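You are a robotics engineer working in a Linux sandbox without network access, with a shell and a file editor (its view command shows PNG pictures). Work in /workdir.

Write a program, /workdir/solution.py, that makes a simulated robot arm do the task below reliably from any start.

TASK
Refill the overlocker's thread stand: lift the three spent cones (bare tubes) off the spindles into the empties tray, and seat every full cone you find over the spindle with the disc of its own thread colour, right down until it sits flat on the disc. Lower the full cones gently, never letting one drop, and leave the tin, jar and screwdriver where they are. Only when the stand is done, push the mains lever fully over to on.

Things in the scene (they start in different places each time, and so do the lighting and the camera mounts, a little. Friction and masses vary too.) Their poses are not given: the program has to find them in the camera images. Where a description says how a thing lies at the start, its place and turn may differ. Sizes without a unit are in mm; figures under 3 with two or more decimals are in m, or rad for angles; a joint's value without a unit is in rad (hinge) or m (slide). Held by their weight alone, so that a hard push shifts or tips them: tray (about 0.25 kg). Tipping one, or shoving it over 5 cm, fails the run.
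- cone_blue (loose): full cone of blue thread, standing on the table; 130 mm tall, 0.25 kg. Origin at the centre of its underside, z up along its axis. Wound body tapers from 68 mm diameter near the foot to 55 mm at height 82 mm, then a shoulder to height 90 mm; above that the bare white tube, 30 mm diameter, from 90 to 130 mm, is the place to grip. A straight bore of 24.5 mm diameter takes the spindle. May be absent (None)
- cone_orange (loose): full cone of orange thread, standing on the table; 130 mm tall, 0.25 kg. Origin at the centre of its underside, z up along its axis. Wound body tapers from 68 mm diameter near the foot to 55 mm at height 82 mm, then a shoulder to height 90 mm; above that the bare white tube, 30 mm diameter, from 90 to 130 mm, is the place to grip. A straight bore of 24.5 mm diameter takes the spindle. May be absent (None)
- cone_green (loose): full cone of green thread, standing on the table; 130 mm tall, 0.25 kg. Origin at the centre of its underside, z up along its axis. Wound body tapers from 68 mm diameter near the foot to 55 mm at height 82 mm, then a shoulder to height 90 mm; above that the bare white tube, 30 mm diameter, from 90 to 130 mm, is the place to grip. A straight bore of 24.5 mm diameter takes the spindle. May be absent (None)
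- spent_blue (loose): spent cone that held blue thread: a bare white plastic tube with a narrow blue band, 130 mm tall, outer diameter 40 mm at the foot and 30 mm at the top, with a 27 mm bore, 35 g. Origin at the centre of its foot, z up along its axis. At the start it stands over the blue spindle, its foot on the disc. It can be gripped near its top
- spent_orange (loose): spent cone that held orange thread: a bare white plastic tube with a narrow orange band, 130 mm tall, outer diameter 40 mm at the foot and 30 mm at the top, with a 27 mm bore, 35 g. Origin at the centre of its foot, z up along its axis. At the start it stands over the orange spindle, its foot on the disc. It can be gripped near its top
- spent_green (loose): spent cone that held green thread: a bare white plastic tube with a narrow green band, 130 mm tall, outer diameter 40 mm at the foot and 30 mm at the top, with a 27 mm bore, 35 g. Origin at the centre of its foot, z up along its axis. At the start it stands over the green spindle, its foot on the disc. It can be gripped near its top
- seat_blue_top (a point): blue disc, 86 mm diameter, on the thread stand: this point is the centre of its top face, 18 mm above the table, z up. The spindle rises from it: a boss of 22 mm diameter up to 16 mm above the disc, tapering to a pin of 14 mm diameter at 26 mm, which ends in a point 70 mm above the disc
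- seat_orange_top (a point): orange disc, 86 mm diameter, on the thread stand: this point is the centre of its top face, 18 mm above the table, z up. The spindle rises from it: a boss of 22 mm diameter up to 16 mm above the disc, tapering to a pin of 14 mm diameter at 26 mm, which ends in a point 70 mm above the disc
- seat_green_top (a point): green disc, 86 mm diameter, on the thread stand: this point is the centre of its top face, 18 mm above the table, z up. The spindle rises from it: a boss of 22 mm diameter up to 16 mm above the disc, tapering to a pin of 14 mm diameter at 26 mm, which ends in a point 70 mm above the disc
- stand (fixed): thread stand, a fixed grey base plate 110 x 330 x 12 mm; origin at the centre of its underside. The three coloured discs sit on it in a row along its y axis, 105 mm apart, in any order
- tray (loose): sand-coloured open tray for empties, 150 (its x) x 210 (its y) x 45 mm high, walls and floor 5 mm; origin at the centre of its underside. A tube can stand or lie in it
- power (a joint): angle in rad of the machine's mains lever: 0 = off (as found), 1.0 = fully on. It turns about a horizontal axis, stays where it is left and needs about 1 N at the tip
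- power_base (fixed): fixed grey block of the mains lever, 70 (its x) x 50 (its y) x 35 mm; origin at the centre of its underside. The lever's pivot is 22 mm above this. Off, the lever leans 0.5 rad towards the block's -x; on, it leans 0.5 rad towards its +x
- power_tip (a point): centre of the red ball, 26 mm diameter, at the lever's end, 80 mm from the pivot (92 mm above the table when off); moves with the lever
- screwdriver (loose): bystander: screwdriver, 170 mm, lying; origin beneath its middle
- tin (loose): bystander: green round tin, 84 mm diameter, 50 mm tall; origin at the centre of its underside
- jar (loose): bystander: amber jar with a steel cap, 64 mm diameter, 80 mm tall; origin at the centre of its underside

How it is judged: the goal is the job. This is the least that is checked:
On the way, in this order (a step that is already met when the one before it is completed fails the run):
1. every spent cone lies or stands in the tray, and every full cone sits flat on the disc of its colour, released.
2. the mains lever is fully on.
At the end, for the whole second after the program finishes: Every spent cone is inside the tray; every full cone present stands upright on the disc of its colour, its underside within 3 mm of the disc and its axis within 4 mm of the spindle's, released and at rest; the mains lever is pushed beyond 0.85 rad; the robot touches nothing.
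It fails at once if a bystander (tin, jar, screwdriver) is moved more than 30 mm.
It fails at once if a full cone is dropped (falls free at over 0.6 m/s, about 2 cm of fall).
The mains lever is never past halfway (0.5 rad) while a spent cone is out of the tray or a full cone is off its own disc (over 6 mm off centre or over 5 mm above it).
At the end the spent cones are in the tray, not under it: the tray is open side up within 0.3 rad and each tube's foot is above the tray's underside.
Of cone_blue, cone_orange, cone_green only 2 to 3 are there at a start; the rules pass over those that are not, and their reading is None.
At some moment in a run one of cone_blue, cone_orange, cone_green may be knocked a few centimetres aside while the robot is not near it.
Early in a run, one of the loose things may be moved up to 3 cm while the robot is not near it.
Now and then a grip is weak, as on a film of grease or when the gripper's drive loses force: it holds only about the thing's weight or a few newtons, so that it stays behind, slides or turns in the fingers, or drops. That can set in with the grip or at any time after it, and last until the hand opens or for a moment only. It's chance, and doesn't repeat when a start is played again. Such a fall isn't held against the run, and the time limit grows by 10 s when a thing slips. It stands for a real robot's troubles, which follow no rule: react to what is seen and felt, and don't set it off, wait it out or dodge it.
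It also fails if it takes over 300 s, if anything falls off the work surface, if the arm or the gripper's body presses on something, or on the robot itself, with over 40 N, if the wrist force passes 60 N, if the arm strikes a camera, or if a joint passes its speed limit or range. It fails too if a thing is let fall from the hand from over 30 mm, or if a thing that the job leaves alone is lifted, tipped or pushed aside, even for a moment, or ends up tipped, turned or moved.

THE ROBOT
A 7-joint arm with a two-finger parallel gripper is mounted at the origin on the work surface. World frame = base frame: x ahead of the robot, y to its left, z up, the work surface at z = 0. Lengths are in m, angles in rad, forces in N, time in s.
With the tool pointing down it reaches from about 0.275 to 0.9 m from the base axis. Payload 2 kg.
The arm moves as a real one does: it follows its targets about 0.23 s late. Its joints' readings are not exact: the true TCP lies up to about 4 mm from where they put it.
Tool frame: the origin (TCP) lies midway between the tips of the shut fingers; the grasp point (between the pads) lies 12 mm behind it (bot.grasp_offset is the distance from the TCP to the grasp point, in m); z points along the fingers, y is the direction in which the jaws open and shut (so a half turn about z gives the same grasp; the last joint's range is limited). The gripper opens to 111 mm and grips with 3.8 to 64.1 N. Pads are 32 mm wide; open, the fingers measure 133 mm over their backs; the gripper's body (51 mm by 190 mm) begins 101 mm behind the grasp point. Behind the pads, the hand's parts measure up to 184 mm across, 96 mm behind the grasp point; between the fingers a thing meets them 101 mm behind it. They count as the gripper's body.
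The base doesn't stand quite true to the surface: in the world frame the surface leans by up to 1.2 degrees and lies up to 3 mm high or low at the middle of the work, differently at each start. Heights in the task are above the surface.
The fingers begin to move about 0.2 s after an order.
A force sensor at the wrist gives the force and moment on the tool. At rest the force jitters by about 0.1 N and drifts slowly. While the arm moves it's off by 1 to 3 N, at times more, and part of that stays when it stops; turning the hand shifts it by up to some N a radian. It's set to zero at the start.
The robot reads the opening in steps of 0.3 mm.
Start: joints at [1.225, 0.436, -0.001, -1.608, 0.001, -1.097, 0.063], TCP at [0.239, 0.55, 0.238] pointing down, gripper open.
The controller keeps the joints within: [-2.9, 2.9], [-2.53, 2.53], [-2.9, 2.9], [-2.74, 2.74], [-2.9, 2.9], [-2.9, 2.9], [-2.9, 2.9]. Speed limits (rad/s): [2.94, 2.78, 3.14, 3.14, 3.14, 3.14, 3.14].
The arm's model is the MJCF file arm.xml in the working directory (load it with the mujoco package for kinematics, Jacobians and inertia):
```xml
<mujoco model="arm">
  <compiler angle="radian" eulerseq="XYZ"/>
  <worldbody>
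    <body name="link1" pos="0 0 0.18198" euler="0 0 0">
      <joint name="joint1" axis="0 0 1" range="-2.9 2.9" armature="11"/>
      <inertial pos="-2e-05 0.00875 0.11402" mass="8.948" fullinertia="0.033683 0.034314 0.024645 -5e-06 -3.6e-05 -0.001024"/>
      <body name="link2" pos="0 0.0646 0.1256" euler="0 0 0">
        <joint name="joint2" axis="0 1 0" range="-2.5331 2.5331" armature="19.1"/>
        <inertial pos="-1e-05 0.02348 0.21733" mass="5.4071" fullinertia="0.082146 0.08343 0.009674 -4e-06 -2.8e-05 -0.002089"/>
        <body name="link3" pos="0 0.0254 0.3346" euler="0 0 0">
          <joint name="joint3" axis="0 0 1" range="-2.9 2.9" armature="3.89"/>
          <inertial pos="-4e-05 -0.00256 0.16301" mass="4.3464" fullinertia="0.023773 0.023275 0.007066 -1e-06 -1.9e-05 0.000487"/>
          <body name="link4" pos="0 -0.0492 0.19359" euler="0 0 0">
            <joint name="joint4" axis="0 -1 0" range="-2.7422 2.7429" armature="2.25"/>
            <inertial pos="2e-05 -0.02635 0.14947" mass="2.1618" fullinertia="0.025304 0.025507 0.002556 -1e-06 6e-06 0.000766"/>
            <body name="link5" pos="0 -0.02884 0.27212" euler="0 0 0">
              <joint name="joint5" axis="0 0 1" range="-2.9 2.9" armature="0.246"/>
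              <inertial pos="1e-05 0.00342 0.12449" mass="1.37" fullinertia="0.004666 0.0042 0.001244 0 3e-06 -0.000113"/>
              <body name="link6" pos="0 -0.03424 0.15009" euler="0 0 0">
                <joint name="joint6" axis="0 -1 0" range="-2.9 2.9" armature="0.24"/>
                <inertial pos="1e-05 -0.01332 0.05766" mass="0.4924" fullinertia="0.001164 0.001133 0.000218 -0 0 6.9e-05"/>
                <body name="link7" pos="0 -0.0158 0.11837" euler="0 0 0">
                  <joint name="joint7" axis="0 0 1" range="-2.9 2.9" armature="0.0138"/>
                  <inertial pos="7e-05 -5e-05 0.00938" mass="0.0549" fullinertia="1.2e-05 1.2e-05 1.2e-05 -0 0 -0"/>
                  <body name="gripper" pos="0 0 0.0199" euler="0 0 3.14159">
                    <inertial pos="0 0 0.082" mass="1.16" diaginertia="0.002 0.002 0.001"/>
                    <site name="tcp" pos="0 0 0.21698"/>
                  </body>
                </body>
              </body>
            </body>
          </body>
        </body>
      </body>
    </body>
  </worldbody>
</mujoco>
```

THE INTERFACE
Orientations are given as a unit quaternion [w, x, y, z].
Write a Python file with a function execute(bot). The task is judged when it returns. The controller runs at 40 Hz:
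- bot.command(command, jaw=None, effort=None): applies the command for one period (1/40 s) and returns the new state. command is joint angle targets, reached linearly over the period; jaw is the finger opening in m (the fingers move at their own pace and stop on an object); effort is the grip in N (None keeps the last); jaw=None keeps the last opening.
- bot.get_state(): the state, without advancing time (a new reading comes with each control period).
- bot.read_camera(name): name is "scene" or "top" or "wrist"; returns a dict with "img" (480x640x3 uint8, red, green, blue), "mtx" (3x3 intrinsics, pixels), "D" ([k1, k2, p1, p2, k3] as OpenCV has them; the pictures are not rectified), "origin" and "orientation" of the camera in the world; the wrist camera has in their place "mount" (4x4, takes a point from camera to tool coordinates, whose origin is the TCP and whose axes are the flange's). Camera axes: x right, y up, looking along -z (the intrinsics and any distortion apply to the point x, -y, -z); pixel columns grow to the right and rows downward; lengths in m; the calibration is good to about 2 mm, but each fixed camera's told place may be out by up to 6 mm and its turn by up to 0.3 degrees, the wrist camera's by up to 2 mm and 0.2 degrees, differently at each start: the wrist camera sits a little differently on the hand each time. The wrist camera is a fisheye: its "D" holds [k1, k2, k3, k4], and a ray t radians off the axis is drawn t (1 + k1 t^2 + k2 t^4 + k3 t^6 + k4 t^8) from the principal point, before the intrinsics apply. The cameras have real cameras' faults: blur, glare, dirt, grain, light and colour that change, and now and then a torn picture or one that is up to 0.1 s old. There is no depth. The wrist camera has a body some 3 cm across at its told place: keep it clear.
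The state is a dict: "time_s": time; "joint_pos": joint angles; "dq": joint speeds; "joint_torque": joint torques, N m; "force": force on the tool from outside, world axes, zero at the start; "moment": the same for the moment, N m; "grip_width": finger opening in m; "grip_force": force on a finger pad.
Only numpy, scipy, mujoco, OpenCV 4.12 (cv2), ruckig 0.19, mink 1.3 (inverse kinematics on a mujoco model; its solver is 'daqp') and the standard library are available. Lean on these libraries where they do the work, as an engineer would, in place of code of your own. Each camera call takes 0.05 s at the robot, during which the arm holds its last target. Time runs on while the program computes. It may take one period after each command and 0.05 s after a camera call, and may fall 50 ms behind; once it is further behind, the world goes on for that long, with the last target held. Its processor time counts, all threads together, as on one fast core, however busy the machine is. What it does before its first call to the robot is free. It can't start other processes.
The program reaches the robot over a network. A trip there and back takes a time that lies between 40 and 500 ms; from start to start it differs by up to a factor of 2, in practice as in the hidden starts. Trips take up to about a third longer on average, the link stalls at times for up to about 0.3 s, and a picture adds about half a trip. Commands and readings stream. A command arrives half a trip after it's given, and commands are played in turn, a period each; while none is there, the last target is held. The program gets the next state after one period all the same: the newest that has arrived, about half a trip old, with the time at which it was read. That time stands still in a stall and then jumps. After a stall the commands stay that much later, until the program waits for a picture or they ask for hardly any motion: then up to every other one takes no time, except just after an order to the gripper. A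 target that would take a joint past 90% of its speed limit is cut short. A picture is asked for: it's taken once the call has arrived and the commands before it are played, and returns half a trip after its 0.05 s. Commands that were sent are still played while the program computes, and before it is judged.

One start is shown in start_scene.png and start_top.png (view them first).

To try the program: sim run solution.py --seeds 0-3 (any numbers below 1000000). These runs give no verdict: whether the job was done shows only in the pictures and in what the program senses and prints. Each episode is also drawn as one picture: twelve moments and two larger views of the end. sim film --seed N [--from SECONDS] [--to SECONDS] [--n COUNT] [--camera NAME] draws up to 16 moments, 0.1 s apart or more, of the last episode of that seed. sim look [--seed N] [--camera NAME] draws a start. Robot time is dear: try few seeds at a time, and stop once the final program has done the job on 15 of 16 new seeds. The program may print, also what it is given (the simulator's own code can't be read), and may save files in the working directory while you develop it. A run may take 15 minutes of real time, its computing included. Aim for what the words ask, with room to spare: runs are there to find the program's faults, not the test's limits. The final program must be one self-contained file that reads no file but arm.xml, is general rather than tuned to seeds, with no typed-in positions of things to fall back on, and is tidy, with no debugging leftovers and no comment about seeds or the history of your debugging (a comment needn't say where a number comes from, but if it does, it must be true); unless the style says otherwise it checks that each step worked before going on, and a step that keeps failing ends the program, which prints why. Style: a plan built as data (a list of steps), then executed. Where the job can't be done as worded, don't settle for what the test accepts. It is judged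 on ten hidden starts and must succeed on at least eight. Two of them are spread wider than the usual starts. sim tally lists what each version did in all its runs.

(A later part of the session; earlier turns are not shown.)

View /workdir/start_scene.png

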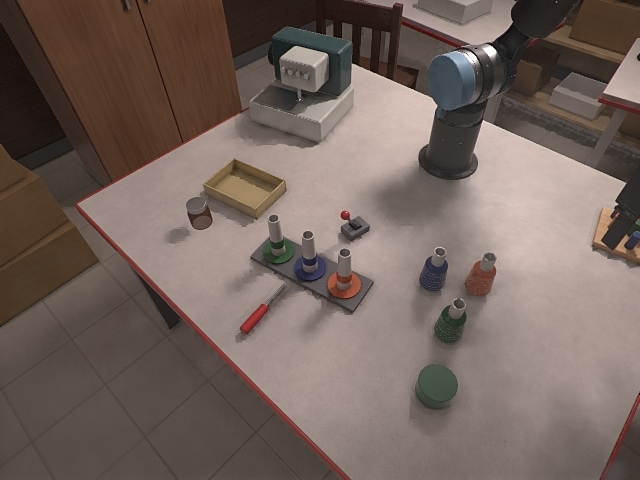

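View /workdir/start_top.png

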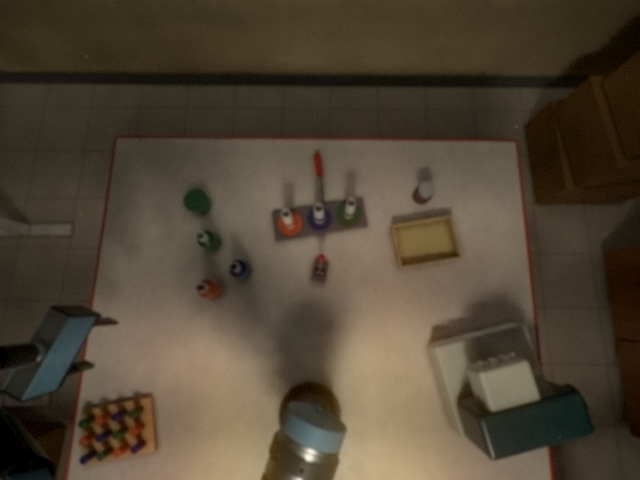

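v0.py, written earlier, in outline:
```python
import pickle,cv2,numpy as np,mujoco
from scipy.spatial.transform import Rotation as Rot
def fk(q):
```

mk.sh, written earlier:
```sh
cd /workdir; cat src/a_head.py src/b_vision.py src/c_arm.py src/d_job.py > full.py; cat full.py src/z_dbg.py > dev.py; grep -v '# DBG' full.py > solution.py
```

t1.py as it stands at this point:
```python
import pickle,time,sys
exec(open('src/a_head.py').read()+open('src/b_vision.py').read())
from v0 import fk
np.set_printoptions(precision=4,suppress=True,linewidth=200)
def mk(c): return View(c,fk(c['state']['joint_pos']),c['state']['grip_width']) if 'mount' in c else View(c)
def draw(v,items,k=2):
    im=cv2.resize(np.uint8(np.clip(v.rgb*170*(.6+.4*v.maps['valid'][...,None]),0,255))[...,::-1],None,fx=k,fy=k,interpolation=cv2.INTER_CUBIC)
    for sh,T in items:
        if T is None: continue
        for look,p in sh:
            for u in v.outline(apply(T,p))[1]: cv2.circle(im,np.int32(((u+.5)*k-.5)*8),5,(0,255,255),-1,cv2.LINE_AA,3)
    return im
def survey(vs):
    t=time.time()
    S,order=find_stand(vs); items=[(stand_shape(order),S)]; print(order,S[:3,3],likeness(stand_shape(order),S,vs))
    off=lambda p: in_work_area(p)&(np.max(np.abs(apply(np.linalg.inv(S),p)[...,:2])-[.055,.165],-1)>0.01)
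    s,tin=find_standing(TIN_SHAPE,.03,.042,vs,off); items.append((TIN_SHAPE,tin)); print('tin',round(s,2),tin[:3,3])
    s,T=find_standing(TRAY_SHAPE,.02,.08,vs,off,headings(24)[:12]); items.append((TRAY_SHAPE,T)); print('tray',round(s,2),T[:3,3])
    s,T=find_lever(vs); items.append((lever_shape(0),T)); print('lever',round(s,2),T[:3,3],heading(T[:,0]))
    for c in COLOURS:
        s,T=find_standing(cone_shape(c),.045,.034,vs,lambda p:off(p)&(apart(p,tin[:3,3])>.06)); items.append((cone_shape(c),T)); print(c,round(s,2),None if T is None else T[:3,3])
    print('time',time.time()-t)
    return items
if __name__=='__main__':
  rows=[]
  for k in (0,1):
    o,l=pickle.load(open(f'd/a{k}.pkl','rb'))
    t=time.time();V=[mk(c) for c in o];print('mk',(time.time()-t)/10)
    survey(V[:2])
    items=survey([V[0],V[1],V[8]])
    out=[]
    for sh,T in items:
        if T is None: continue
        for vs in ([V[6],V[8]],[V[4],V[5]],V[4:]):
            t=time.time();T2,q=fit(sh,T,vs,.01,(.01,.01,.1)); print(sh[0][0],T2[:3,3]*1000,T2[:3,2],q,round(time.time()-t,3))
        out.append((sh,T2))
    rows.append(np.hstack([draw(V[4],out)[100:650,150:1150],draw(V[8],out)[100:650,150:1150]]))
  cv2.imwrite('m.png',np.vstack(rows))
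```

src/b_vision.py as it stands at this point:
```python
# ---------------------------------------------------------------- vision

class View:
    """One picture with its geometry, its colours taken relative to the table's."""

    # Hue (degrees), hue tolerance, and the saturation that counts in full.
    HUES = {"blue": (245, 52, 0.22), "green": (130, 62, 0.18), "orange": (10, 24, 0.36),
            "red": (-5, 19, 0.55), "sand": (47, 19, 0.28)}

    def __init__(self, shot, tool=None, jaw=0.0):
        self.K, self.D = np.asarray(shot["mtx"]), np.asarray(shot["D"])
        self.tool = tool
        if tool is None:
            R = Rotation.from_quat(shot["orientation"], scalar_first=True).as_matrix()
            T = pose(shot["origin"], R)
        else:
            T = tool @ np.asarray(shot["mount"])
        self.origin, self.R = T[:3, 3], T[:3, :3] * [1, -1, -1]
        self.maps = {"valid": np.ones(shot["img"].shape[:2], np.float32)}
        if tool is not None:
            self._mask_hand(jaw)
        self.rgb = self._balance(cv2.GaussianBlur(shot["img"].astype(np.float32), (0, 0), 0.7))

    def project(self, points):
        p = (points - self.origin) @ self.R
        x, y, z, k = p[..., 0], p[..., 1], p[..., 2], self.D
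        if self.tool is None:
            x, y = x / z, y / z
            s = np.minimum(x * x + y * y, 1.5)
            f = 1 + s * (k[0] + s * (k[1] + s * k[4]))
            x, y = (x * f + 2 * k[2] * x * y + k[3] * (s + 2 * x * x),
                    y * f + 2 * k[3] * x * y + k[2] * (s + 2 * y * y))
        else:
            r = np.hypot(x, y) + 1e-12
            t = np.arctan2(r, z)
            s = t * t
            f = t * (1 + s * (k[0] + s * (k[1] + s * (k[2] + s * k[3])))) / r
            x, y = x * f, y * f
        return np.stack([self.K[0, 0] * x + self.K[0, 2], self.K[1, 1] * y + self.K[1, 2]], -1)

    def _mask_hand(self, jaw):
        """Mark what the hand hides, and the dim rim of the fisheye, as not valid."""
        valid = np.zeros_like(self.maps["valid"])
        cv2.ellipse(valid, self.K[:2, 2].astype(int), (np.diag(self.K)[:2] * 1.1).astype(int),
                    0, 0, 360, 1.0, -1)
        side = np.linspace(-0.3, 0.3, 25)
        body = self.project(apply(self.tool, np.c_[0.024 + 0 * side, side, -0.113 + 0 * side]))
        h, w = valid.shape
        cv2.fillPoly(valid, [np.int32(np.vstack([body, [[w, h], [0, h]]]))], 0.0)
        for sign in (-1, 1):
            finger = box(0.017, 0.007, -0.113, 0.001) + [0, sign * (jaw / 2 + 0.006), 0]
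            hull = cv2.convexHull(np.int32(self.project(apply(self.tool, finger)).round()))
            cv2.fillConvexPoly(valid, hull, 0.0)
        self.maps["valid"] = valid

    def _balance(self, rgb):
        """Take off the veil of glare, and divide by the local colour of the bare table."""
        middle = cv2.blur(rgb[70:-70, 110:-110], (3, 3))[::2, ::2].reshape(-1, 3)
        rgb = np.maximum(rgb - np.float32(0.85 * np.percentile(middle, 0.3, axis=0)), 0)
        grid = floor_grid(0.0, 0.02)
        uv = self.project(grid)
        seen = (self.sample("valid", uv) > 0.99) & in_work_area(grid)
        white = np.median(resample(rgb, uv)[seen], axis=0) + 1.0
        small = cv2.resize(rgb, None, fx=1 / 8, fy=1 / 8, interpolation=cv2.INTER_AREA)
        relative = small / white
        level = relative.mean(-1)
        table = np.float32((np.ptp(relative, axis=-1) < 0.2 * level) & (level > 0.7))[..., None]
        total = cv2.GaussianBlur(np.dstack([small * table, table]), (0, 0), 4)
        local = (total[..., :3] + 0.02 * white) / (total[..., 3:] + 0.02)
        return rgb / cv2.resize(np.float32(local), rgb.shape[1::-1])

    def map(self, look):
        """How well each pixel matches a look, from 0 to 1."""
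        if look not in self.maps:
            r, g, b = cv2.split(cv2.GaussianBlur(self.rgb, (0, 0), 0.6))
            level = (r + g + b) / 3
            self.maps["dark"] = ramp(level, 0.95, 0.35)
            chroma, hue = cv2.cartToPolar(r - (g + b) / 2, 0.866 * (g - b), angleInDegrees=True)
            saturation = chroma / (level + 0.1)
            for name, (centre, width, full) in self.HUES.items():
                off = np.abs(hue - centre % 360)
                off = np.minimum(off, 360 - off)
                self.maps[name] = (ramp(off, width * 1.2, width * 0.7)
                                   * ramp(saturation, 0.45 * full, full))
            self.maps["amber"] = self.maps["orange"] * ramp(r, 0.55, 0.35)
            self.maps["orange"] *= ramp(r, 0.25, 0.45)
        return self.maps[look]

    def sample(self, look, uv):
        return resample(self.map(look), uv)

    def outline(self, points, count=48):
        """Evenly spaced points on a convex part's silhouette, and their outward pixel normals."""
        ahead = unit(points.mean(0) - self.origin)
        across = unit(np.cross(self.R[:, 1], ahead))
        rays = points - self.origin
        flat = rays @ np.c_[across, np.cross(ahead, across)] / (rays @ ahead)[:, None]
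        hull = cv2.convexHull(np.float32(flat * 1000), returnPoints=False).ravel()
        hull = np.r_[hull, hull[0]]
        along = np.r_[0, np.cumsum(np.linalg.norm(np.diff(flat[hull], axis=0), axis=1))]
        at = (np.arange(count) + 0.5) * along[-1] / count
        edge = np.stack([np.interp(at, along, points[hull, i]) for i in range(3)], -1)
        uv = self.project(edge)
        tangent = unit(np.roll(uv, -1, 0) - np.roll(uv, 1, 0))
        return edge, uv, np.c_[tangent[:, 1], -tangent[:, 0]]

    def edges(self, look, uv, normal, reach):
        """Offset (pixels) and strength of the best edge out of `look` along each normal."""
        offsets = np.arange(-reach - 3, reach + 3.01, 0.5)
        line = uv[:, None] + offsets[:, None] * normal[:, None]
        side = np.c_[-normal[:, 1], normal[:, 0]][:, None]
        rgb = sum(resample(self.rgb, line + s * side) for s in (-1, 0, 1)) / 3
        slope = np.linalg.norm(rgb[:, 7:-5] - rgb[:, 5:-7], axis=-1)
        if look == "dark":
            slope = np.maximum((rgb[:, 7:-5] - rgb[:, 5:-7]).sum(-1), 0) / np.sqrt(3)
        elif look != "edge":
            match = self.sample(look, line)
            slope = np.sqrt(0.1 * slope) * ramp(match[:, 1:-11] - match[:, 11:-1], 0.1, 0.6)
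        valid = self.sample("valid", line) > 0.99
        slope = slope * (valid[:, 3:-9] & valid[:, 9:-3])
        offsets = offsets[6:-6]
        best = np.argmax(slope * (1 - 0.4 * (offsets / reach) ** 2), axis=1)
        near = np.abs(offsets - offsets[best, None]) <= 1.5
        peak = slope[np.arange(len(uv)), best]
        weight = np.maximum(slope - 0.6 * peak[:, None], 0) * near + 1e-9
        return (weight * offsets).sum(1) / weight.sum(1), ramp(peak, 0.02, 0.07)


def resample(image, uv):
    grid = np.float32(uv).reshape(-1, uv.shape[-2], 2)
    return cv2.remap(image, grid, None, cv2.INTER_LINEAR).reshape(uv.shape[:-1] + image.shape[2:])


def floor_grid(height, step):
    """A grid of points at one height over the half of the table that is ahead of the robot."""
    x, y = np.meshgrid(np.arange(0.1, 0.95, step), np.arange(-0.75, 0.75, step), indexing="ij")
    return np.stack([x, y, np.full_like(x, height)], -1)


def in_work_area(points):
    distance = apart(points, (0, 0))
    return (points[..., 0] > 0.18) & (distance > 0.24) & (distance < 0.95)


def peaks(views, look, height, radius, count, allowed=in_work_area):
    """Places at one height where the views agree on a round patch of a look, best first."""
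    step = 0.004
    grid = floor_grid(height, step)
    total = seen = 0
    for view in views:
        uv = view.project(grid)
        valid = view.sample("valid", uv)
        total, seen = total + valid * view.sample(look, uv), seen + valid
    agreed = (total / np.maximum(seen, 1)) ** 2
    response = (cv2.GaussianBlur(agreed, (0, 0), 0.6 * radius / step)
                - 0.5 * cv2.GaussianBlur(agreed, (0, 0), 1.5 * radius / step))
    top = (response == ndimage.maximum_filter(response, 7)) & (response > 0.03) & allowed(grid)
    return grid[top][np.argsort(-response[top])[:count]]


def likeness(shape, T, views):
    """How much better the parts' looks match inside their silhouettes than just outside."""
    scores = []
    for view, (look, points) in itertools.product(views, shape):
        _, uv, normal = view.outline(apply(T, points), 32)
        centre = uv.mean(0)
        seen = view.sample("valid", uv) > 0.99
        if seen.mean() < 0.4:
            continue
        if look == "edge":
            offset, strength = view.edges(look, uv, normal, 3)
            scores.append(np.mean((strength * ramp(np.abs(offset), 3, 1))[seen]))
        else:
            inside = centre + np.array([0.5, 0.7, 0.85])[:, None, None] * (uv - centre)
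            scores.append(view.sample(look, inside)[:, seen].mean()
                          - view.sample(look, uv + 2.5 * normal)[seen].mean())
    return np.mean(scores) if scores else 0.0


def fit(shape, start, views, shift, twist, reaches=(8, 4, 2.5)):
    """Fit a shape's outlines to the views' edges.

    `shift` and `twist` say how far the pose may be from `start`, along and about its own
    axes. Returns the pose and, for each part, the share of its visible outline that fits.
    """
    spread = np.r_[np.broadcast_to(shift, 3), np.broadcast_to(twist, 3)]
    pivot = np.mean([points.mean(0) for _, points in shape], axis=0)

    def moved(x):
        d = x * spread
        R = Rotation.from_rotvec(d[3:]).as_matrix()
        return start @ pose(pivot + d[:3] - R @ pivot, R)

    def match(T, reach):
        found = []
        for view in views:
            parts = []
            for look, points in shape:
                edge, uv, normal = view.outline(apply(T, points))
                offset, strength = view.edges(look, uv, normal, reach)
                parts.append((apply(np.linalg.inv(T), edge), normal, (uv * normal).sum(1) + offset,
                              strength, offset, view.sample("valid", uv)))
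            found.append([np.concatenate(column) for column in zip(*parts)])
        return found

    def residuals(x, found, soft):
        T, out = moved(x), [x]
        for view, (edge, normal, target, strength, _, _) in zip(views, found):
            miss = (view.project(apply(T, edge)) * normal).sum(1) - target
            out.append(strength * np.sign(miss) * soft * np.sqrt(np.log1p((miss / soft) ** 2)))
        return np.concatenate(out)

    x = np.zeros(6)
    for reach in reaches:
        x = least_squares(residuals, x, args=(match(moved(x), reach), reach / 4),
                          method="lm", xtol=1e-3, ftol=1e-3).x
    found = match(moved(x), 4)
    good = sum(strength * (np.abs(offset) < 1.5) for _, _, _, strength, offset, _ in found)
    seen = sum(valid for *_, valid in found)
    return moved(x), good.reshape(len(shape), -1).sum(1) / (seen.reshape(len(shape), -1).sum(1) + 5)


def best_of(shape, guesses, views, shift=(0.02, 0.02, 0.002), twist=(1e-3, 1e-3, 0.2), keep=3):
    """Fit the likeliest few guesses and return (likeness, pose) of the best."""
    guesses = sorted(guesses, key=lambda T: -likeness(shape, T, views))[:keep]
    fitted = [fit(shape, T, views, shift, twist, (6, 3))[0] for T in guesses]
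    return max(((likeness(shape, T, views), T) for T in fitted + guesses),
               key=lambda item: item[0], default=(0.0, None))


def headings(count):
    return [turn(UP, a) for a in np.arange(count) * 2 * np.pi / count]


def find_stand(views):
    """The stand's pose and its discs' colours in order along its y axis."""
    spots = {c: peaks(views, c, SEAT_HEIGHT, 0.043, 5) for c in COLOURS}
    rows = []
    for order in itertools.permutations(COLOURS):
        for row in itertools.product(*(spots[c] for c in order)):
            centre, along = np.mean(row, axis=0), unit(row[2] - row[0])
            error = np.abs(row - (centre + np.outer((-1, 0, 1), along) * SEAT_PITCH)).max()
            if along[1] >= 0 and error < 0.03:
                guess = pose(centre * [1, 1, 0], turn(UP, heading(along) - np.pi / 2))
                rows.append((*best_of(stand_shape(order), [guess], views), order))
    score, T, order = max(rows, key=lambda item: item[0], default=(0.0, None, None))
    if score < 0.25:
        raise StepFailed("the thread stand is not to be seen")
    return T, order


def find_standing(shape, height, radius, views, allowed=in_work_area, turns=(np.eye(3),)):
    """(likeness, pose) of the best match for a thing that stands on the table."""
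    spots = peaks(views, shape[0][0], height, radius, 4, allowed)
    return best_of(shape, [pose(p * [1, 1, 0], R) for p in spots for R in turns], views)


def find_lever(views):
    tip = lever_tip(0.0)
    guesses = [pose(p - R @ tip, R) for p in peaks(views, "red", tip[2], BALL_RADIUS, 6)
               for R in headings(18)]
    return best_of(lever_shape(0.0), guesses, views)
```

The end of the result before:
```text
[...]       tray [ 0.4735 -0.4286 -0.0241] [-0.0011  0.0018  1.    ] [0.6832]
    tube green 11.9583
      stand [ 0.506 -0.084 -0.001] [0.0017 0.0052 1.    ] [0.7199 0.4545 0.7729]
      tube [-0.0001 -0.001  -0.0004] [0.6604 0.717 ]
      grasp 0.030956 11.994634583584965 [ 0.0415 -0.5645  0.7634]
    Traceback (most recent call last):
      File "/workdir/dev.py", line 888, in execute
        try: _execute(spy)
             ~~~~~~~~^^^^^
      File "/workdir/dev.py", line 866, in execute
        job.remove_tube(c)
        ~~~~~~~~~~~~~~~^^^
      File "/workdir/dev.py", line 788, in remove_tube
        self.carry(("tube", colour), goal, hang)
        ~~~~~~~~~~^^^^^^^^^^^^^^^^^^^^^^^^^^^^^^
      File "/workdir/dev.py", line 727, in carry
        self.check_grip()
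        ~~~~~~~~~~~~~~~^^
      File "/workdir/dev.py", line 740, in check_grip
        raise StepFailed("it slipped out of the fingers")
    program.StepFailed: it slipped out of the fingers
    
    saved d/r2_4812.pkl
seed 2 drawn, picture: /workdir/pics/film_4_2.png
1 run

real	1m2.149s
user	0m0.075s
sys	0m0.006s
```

```bash
cd /workdir; cat > lg.py <<'E'
import pickle,sys,glob,numpy as np
from v0 import fk
def load(n): return pickle.load(open(glob.glob(f'd/r{n}_*')[0],'rb'))
if __name__=='__main__':
  sh,l=load(sys.argv[1]); a,b=map(float,sys.argv[2:4]); k=int(sys.argv[4]) if len(sys.argv)>4 else 4
  np.set_printoptions(precision=1,suppress=True,linewidth=200)
  for q,s in l[::k]:
    if a<=s['time_s']<=b: print('%.2f'%s['time_s'],fk(q)[:3,3]*1e3,fk(s['joint_pos'])[:3,3]*1e3,'w %.1f g %.1f'%(s['grip_width']*1e3,s['grip_force']),s['force'],s['moment']*10)
E
python lg.py 2 15 20; cat > t3.py <<'E'
from t1 import *
from lg import load
sh,l=load(2);V=[mk(c) for c in sh]
T=pose([.4735,-.4286,-.0241]);T,q=fit(TRAY_SHAPE,T,V[4:6],.01,(.01,.01,.2));print(T)
a=[draw(v,[(TRAY_SHAPE,T)],4)[500:1100,800:1700] for v in V[4:6]]
S,order=find_stand(V[:2]);S,q=fit(stand_shape(order),S,[V[3],V[6]],.01,.02)
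b=[draw(v,[(stand_shape(order),S)]+[(tube_shape(c),S@pose([0,(i-1)*.105,.018])) for i,c in enumerate(order)],4)[550:1250,x:x+900] for v,x in ((V[3],800),(V[6],700))]
cv2.imwrite('m.png',np.vstack([np.hstack(a),np.hstack(b)]))
E
python t3.py
```

View /workdir/m.png

```text
15.03 [ 487.3 -188.2  160.8] [ 487.2 -187.2  169.2] w 69.9 g 0.0 [-0.6 -0.5 -0.3] [ 0.2 -0.1 -0.1]
15.12 [ 487.3 -188.2  154.9] [ 487.1 -187.4  166.1] w 69.9 g 0.0 [-0.7 -0.2 -0.1] [ 0.   0.  -0.2]
15.22 [ 487.3 -188.2  148.9] [ 487.5 -187.8  164.7] w 69.9 g 0.0 [-0.1 -0.2  0.3] [ 0.1 -0.1  0.1]
15.32 [ 487.3 -188.2  142.9] [ 487.9 -188.1  162.7] w 69.9 g 0.0 [-0.4  0.   0.8] [ 0. -0. -0.]
15.43 [ 487.3 -188.2  136.9] [ 487.7 -188.2  157.9] w 69.9 g 0.0 [ 0.1 -0.1  0.5] [ 0.1  0.  -0. ]
15.53 [ 487.3 -188.2  131. ] [ 487.4 -188.2  151.9] w 69.9 g 0.0 [-0.5 -0.6 -0.1] [ 0.1 -0.1  0. ]
15.62 [ 487.3 -188.2  125. ] [ 487.2 -188.2  145.9] w 69.9 g 0.0 [-0.2 -0.4  0.2] [ 0.1 -0.1  0. ]
15.72 [ 487.3 -188.2  120.5] [ 487.2 -188.2  139.9] w 69.9 g 0.0 [ 0.  -0.3  0.2] [ 0.   0.  -0.1]
15.82 [ 487.3 -188.2  119.7] [ 487.3 -188.2  134.1] w 69.9 g 0.0 [-0.2  0.1  0.3] [-0.1  0.  -0. ]
15.93 [ 487.3 -188.2  119.7] [ 487.3 -188.2  128.3] w 69.9 g 0.0 [0.1 0.2 0.4] [-0.   0.   0.1]
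16.02 [ 487.3 -188.2  119.7] [ 487.  -188.2  123.9] w 69.9 g 0.0 [-0.1 -0.7  0.2] [0.1 0.  0. ]
16.12 [ 487.3 -188.2  119.7] [ 487.  -188.1  121.2] w 69.9 g 0.0 [-0.4 -0.1 -0.1] [ 0.1 -0.  -0.1]
16.23 [ 487.3 -188.2  119.7] [ 487.3 -188.2  120.4] w 69.9 g 0.0 [ 0.  -0.5  0.1] [-0.   0.1  0. ]
16.32 [ 487.3 -188.2  119.7] [ 487.5 -188.3  120.3] w 69.9 g 0.0 [ 0.2 -0.3  0.1] [ 0.1 -0.1 -0. ]
16.42 [ 487.3 -188.2  119.7] [ 487.5 -188.3  120.2] w 69.9 g 0.0 [ 0.1 -0.3  0.1] [0.1 0.1 0. ]
16.52 [ 487.3 -188.2  119.7] [ 487.4 -188.3  120. ] w 69.9 g 0.0 [ 0.2 -0.4  0. ] [0.2 0.  0. ]
16.62 [ 487.3 -188.2  119.7] [ 487.4 -188.3  119.8] w 56.2 g 0.0 [-0.2 -0.2 -0.1] [0.  0.1 0.1]
16.73 [ 487.3 -188.2  119.7] [ 487.3 -188.3  119.8] w 31.0 g 12.0 [ 0.1 -0.6  0.4] [-0.3 -0.1  0. ]
16.79 [ 487.3 -188.2  119.7] [ 487.3 -188.3  119.7] w 31.0 g 12.0 [ 0.  -0.6  0.8] [-0.3  0.1  0.1]
16.79 [ 487.3 -188.2  119.7] [ 487.3 -188.3  119.7] w 31.0 g 12.0 [ 0.  -0.6  0.8] [-0.3  0.1  0.1]
17.02 [ 487.3 -188.2  120.6] [ 487.3 -188.3  119.7] w 31.2 g 1.4 [-0.1 -0.4  0.1] [0.1 0.1 0.1]
17.12 [ 487.4 -188.2  125.2] [ 487.3 -188.3  119.7] w 31.2 g 1.4 [-0.  -0.5 -0.1] [0.  0.1 0.1]
17.23 [ 487.4 -188.2  134.8] [ 487.3 -188.3  119.8] w 31.2 g 1.4 [-0.  -0.3  0.1] [0.  0.2 0.1]
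17.32 [ 487.4 -188.2  148.4] [ 487.2 -188.2  119.7] w 31.2 g 1.4 [ 0.3 -0.3  0.1] [-0.2 -0.5 -0. ]
17.42 [ 487.4 -188.2  163.4] [ 485.9 -187.8  120.9] w 31.2 g 1.4 [-0.2 -0.2 -1. ] [ 0.2 -0.  -0. ]
17.52 [ 487.4 -188.2  178.3] [ 485.9 -187.9  127.7] w 30.7 g 1.4 [-0.4  0.1 -0.6] [-0.1  0.  -0.1]
17.62 [ 487.4 -188.2  192.9] [ 486.7 -188.1  137.9] w 29.8 g 1.4 [ 0.4 -0.6  0.1] [-0.1 -0.   0. ]
17.73 [ 487.4 -188.2  204.8] [ 487.5 -188.3  152.9] w 9.4 g 0.0 [-0.3 -0.6 -0.5] [ 0.1 -0.1  0.1]
17.82 [ 487.4 -188.2  211.8] [ 487.9 -188.4  166.4] w 1.4 g 0.0 [ 0.4 -0.2 -0. ] [ 0.1 -0.  -0. ]
17.93 [ 487.4 -188.2  214.3] [ 488.  -188.5  182. ] w 0.6 g 0.0 [-0.7 -0.3  0.1] [ 0.1  0.  -0.1]
[[ 0.9991 -0.043  -0.0004  0.4735]
 [ 0.043   0.9991 -0.0044 -0.4248]
 [ 0.0006  0.0044  1.     -0.0242]
 [ 0.      0.      0.      1.    ]]
```

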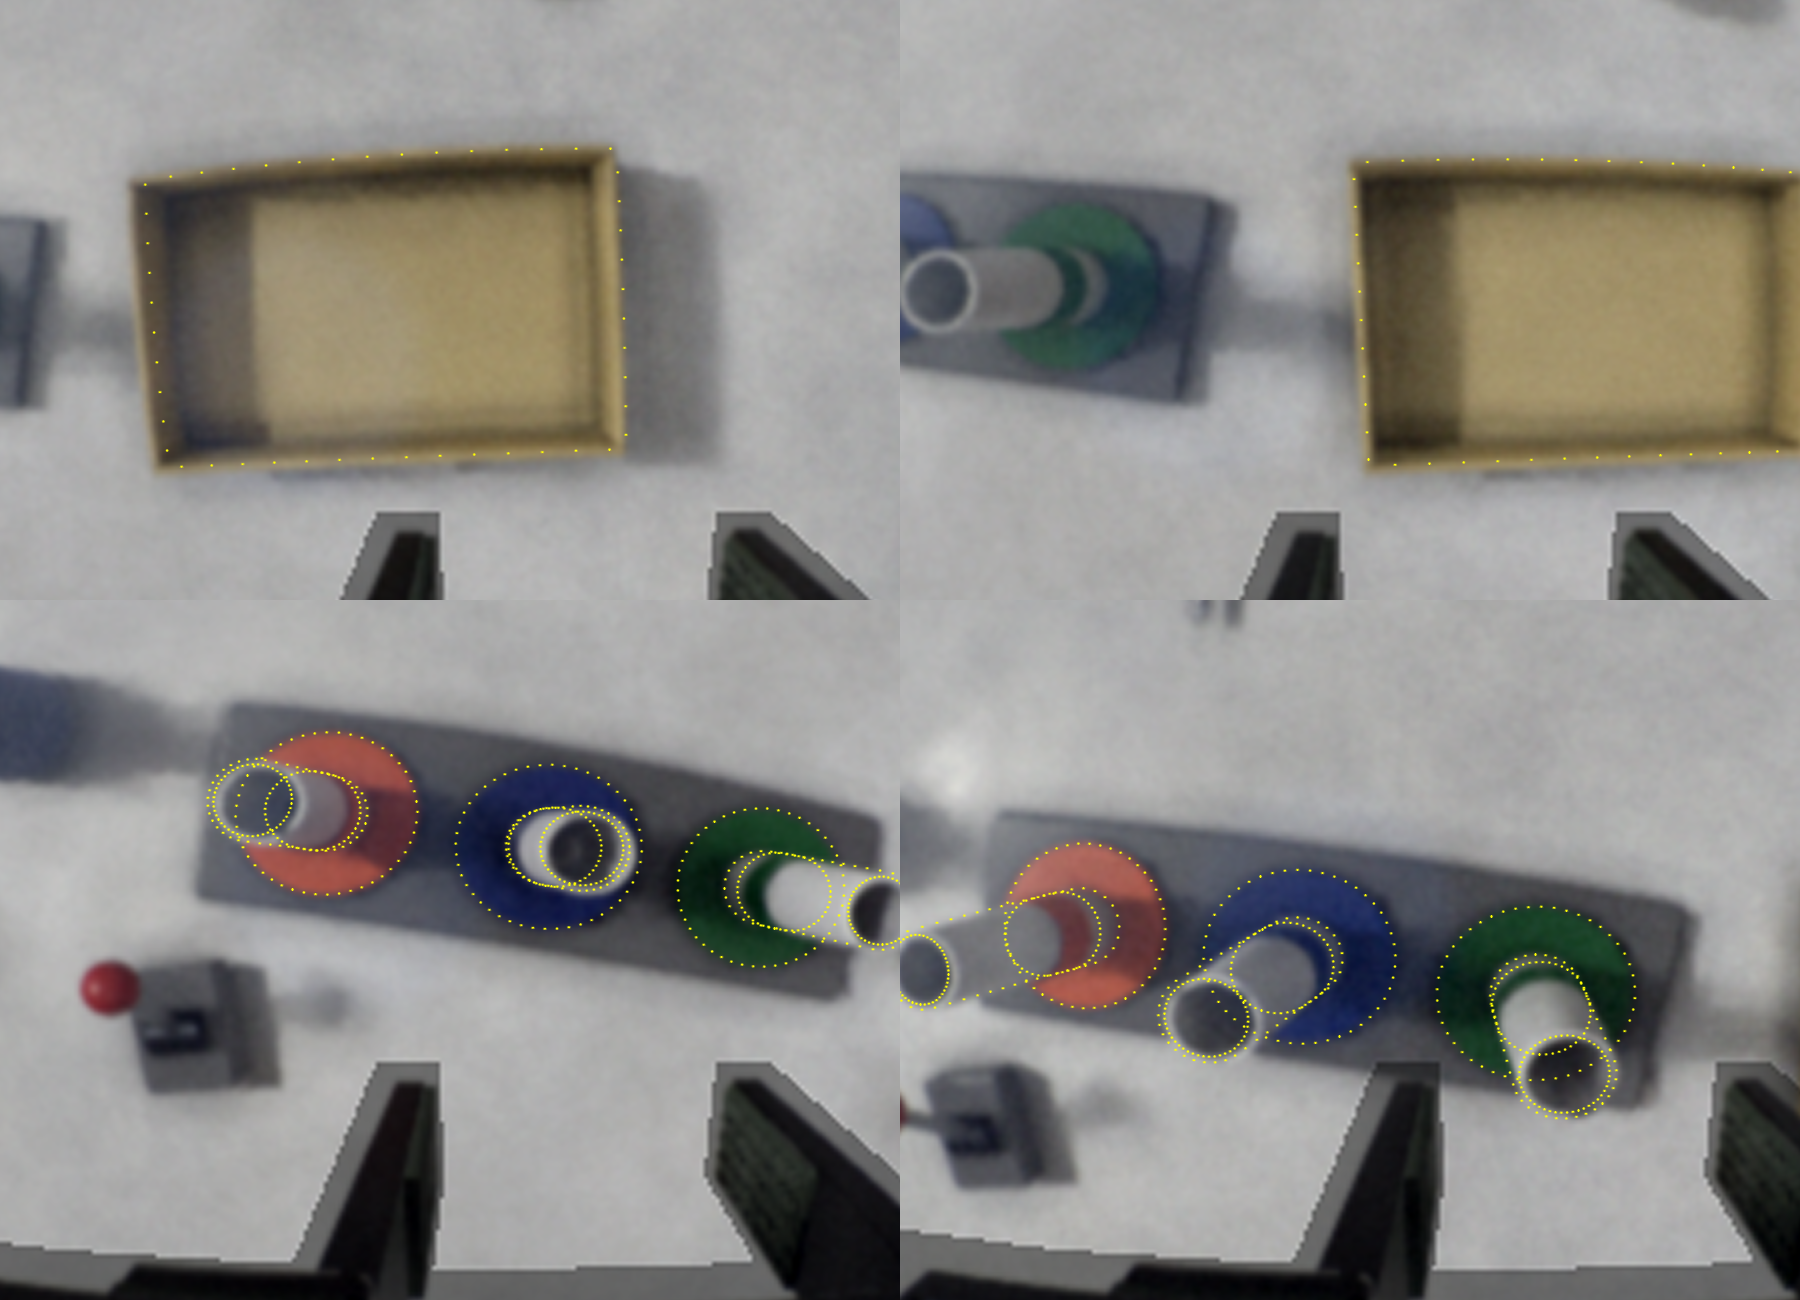

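```bash
cd /workdir; python - <<'E'
p='src/b_vision.py'; s=open(p).read()
a=s.index("        slope = np.linalg.norm(rgb[:, 7:-5]"); b=s.index('        valid = self.sample("valid", line)')
s=s[:a]+'''        change = rgb[:, 7:-5] - rgb[:, 5:-7]
        slope = np.linalg.norm(change, axis=-1)
        if look == "dark":
            slope = np.maximum(change.sum(-1), 0) / np.sqrt(3)
        elif look != "edge":
            fading = np.maximum(-change @ np.cos(np.radians(self.HUES[look][0] - np.array([0, 120, 240]))), 0)
            match = self.sample(look, line)
            slope = (0.2 * slope * fading ** 2) ** 0.25 * ramp(match[:, 1:-11] - match[:, 11:-1], 0.1, 0.5)
'''+s[b:]
open(p,'w').write(s)
E
python t3.py; OMP_NUM_THREADS=1 python t1.py; sh mk.sh; sim run dev.py --seeds 2
```

```text
[[ 0.999  -0.0441  0.      0.4728]
 [ 0.0441  0.999  -0.0057 -0.4221]
 [ 0.0002  0.0057  1.     -0.0108]
 [ 0.      0.      0.      1.    ]]
mk 0.029337739944458006
('green', 'blue', 'orange') [ 0.515  -0.0751 -0.0031] 0.75562644
tin 0.67 [0.6897 0.4368 0.0018]
tray 0.95 [ 0.4848 -0.4183 -0.0042]
lever 0.62 [ 0.4187  0.0977 -0.0001] -2.9456705719204206
blue 0.42 [0.5961 0.1942 0.0021]
orange 0.59 [0.554  0.4426 0.0087]
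green 0.41 [0.5009 0.3259 0.0035]
time 2.1312482357025146
('green', 'blue', 'orange') [ 0.5068 -0.0847 -0.0089] 0.60957474
tin 0.65 [ 0.6878  0.4362 -0.0017]
tray 0.85 [ 0.4827 -0.4188 -0.006 ]
lever 0.58 [ 0.4102  0.0948 -0.0095] -2.9924072878194745
blue 0.49 [ 0.5925  0.1903 -0.0049]
orange 0.47 [0.5476 0.4427 0.0005]
green 0.34 [ 0.4954  0.3247 -0.003 ]
time 3.062002182006836
green [505.5623 -84.7411  -5.007 ] [-0.0018 -0.0065  1.    ] [0.6772 0.7507 0.7822] 0.123
green [505.7799 -86.5285  -4.8395] [-0.0009 -0.0056  1.    ] [0.4491 0.5393 0.802 ] 0.194
green [505.9191 -84.2856  -2.5599] [-0.0032 -0.0156  0.9999] [0.6004 0.6687 0.7222] 0.336
green [687.2578 436.2376  -4.8289] [ 0.001  -0.0008  1.    ] [0.4089] 0.081
green [688.1732 431.7223  -5.5004] [-0.     -0.0001  1.    ] [0.336] 0.054
green [685.9888 429.2775  -0.2781] [ 0.0011 -0.0019  1.    ] [0.356] 0.185
sand [ 470.7524 -428.7666  -13.1453] [ 0.0022 -0.0148  0.9999] [0.8403] 0.057
sand [ 470.6817 -434.3878  -13.8394] [ 0.0019 -0.0134  0.9999] [0.8564] 0.057
sand [ 471.7478 -425.3491  -10.5942] [ 0.0022 -0.0255  0.9997] [0.8844] 0.136
red [408.9703  91.4431  -2.178 ] [0.001  0.01   0.9999] [0.9505 0.6068] 0.067
red [409.2091  92.3937  -1.4814] [-0.0023 -0.0048  1.    ] [0.9173 0.6303] 0.073
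red [410.3774  90.8958  -0.2393] [-0.0051  0.0123  0.9999] [0.8581 0.5828] 0.183
blue [589.3805 186.8244  -0.2126] [-0.0002 -0.0036  1.    ] [0.5661 0.9505] 0.091
blue [590.2243 184.9291  -0.6835] [-0.004 -0.006  1.   ] [0.6905 0.9505] 0.098
blue [589.8037 185.647    2.2526] [-0.0046 -0.0066  1.    ] [0.5743 0.8852] 0.223
orange [544.7522 438.9516   2.6924] [0.     0.0007 1.    ] [0.513  0.9505] 0.09
orange [544.7415 437.1229   0.6237] [ 0.004  -0.0007  1.    ] [0.311  0.9505] 0.081
orange [544.6366 436.0862   4.7551] [ 0.0046 -0.014   0.9999] [0.3992 0.9746] 0.216
green [493.9207 319.7655   1.072 ] [0.001  0.0044 1.    ] [0.2938 0.9505] 0.093
green [494.2023 318.3757   1.2253] [ 0.0018 -0.0087  1.    ] [0.3807 0.9505] 0.101
green [494.6824 317.7275   3.4329] [ 0.0018 -0.0075  1.    ] [0.314  0.8352] 0.224
mk 0.03919503688812256
('green', 'orange', 'blue') [ 0.64   -0.0135 -0.0024] 0.7521437
tin 0.85 [0.6281 0.459  0.0045]
tray 0.99 [ 0.5618 -0.4268 -0.0064]
lever 0.67 [0.4288 0.0784 0.0011] -2.9299048798462812
blue 0.16 [ 0.2652  0.7285 -0.0001]
orange 0.51 [0.3839 0.2456 0.0047]
green 0.47 [0.575  0.293  0.0042]
time 2.0888304710388184
('green', 'orange', 'blue') [ 0.6376 -0.0134 -0.0057] 0.80011034
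tin 0.83 [0.6273 0.4592 0.004 ]
tray 0.99 [ 0.5589 -0.4272 -0.0091]
lever 0.68 [ 0.4273  0.0778 -0.0003] -2.908441696868797
blue 0.11 [ 0.2652  0.7285 -0.0001]
orange 0.58 [0.3815 0.2457 0.0035]
green 0.47 [0.573  0.2934 0.002 ]
time 2.7757656574249268
green [636.9613 -13.0996  -5.5917] [-0.0072 -0.0088  0.9999] [0.7909 0.7921 0.7666] 0.101
green [637.109  -15.4174  -5.541 ] [-0.0025 -0.0003  1.    ] [0.635  0.7426 0.7819] 0.121
green [636.4057 -12.9079  -2.4591] [-0.0053 -0.0109  0.9999] [0.7368 0.7925 0.7562] 0.254
green [627.2817 462.839    2.5282] [0.0029 0.0002 1.    ] [0.7657] 0.085
green [628.0082 460.5684   0.5753] [-0.001  -0.0002  1.    ] [0.7701] 0.082
green [626.4295 457.9716   5.9666] [0.0061 0.0005 1.    ] [0.7325] 0.189
sand [ 557.1216 -432.5336  -17.3017] [ 0.0031 -0.016   0.9999] [0.9486] 0.05
sand [ 557.3346 -437.7522  -16.6196] [-0.0011 -0.0105  0.9999] [0.9019] 0.056
sand [ 557.038  -427.4009  -13.5236] [ 0.0066 -0.0315  0.9995] [0.9479] 0.119
red [426.2331  78.0854  -3.4365] [-0.005   0.0101  0.9999] [0.8911 0.7203] 0.073
red [425.8237  77.7301  -5.4235] [-0.007  -0.0044  1.    ] [0.9505 0.6573] 0.071
red [427.2919  78.4281  -1.5854] [-0.0097  0.0074  0.9999] [0.901  0.7001] 0.184
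blue [270.1167 714.852  -35.8266] [ 0.0003 -0.001   1.    ] [0.     0.2278] 0.096
blue [265.2111 728.4706  -0.1047] [-0. -0.  1.] [0. 0.] 0.042
blue [270.1167 714.852  -35.8266] [ 0.0003 -0.001   1.    ] [0.     0.2278] 0.23
orange [379.2837 251.2758  -0.447 ] [ 0.0081 -0.015   0.9999] [0.562  0.9057] 0.09
orange [376.3631 246.5241  -8.113 ] [ 0.0047 -0.0103  0.9999] [0.7179 0.9057] 0.1
orange [380.7593 247.7382   5.0604] [ 0.0098 -0.0203  0.9997] [0.6553 0.9486] 0.236
green [572.6769 295.6803   0.8562] [-0.0004 -0.0026  1.    ] [0.4987 0.8812] 0.103
green [572.9305 293.4103   0.5024] [ 0.0028 -0.0114  0.9999] [0.3997 0.9505] 0.101
green [572.5392 295.4719   4.2017] [ 0.002  -0.0308  0.9995] [0.4552 0.9347] 0.24
seed 2: ran (150.14 s, 0.94 s of it while the program computed)
  peaks (forces smoothed over 0.04 s; joint_speed as a share of its limit): {'wrist_N': 21.96, 'joint_speed': 0.41}
  printed:
      stand [ 0.5055 -0.084  -0.0044] [-0.0011 -0.0064  1.    ] [0.7292 0.6642 0.7547]
      survey blue 0.46457613 [ 0.5903  0.1891 -0.0025]
      survey orange 0.4833163 [0.5473 0.4423 0.0006]
      survey green 0.37947884 [ 0.4952  0.3242 -0.0017]
      bystanders [[0.688, 0.436, -0.002], [0.316, -0.75, 0.03], [0.816, -0.038, 0.012]] tray [ 0.4733 -0.4238 -0.0069] lever [ 0.4107  0.0921 -0.0017]
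      tray [ 0.4735 -0.4395 -0.0112] [-0.     -0.0025  1.    ] [0.5099]
    tube green 11.875
      stand [ 0.5058 -0.0836 -0.0032] [-0.0027 -0.0155  0.9999] [0.7605 0.5838 0.7846]
      tube [-0.0001  0.0002 -0.0006] [0.6415 0.7925]
      grasp 0.03124 11.965611293073835 [ 0.1496 -0.3378  0.3571]
      placed True [-0.0001 -0.0001  0.0018] 0.03124
      in tray [-0.0012  0.001  -0.0025] [0.2356 0.3962 0.6604] True
    tube blue 26.7917
      stand [ 0.5058 -0.0837 -0.0034] [-0.0025 -0.0169  0.9999] [0.7997 0.6206 0.7943]
      tube [-0.     -0.     -0.0004] [0.6981 0.8113]
      grasp 0.03124 11.970925498438874 [-0.5723 -0.4158  0.5069]
      placed True [ 0.0001 -0.      0.0027] 0.03124
      in tray [-0.0009  0.0005 -0.0024] [0.1613 0.283  0.6604] True
    tube orange 43.7167
      stand [ 0.5059 -0.0838 -0.0033] [-0.0023 -0.0185  0.9998] [0.8373 0.6793 0.8007]
      tube [-0.0003 -0.0005 -0.0005] [0.7358 0.8302]
      grasp 0.03124 11.974564073966576 [-0.1137 -0.091   0.2223]
      placed True [-0.     -0.0002  0.0038] 0.03124
      in tray [-0.0008  0.0011 -0.002 ] [0.3962 0.4717 0.7358] True
    cone blue 60.9917
      cone 0.6574529 [0.5886 0.1853 0.001 ] [ 0.0024 -0.003   1.    ] [0.6209 0.8812]
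      grasp 0.029536000000000003 21.977155554341152 [-0.1125 -0.5268  1.5869]
      held [-0.0015 -0.0006  0.1026] [ 0.0047  0.002  -1.    ] [-0.0009 -0.0003 -0.0274] [0.5324 0.6812]
      held [-0.0026 -0.0004  0.0999] [ 0.02   -0.0001 -0.9998] [ 0.     -0.0004 -0.03  ] [0.2487 0.6466]
      seated True [-0.0001  0.      0.0003]
      check [0.0012 0.0009 0.0005] [0.2361 0.7525]
    cone orange 84.125
      cone 0.14503798 [0.544  0.4349 0.0035] [ 0.0085 -0.003   1.    ] [0.5329 0.8218]
      grasp 0.029536000000000003 21.980278550618095 [-0.1979 -0.2784  1.62  ]
      held [-0.0012 -0.0002  0.1025] [ 0.0091  0.0031 -1.    ] [-0.      0.0002 -0.0275] [0.6724 0.503 ]
      held [-0.0007 -0.0002  0.0989] [ 0.0069  0.003  -1.    ] [ 0.0002  0.0002 -0.0311] [0.4    0.4724]
      seated True [-0.0003 -0.0007 -0.001 ]
      check [0.001  0.0008 0.0012] [0.257  0.8416]
    cone green 108.5083
      cone 0.14786346 [0.4666 0.3503 0.0027] [0.0078 0.002  1.    ] [0.4066 0.8812]
      grasp 0.029536000000000003 21.934386146022007 [-0.2573  0.1213  0.401 ]
      held [-0.0019 -0.0001  0.1025] [ 0.0104 -0.0026 -0.9999] [-0.0005 -0.0004 -0.0275] [0.448  0.6251]
      held [-0.0037 -0.0003  0.0989] [ 0.033  -0.0022 -0.9995] [ 0.0006 -0.0006 -0.031 ] [0.1786 0.7526]
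      seated True [-0.0002 -0.0001  0.0007]
      check [ 0.0012  0.0017 -0.0001] [0.2159 0.7129]
      lever [ 0.4091  0.0925 -0.0017] -3.02195792811809 [0.9505 0.6224]
      pushed True 0.0810634618105062
    [-0.11, 0.02, 0.11, 0.22, 0.49, 0.86, 0.96, 0.81, 0.47]
    saved d/r3_1493.pkl
seed 2 drawn, picture: /workdir/pics/film_5_2.png
1 run
```

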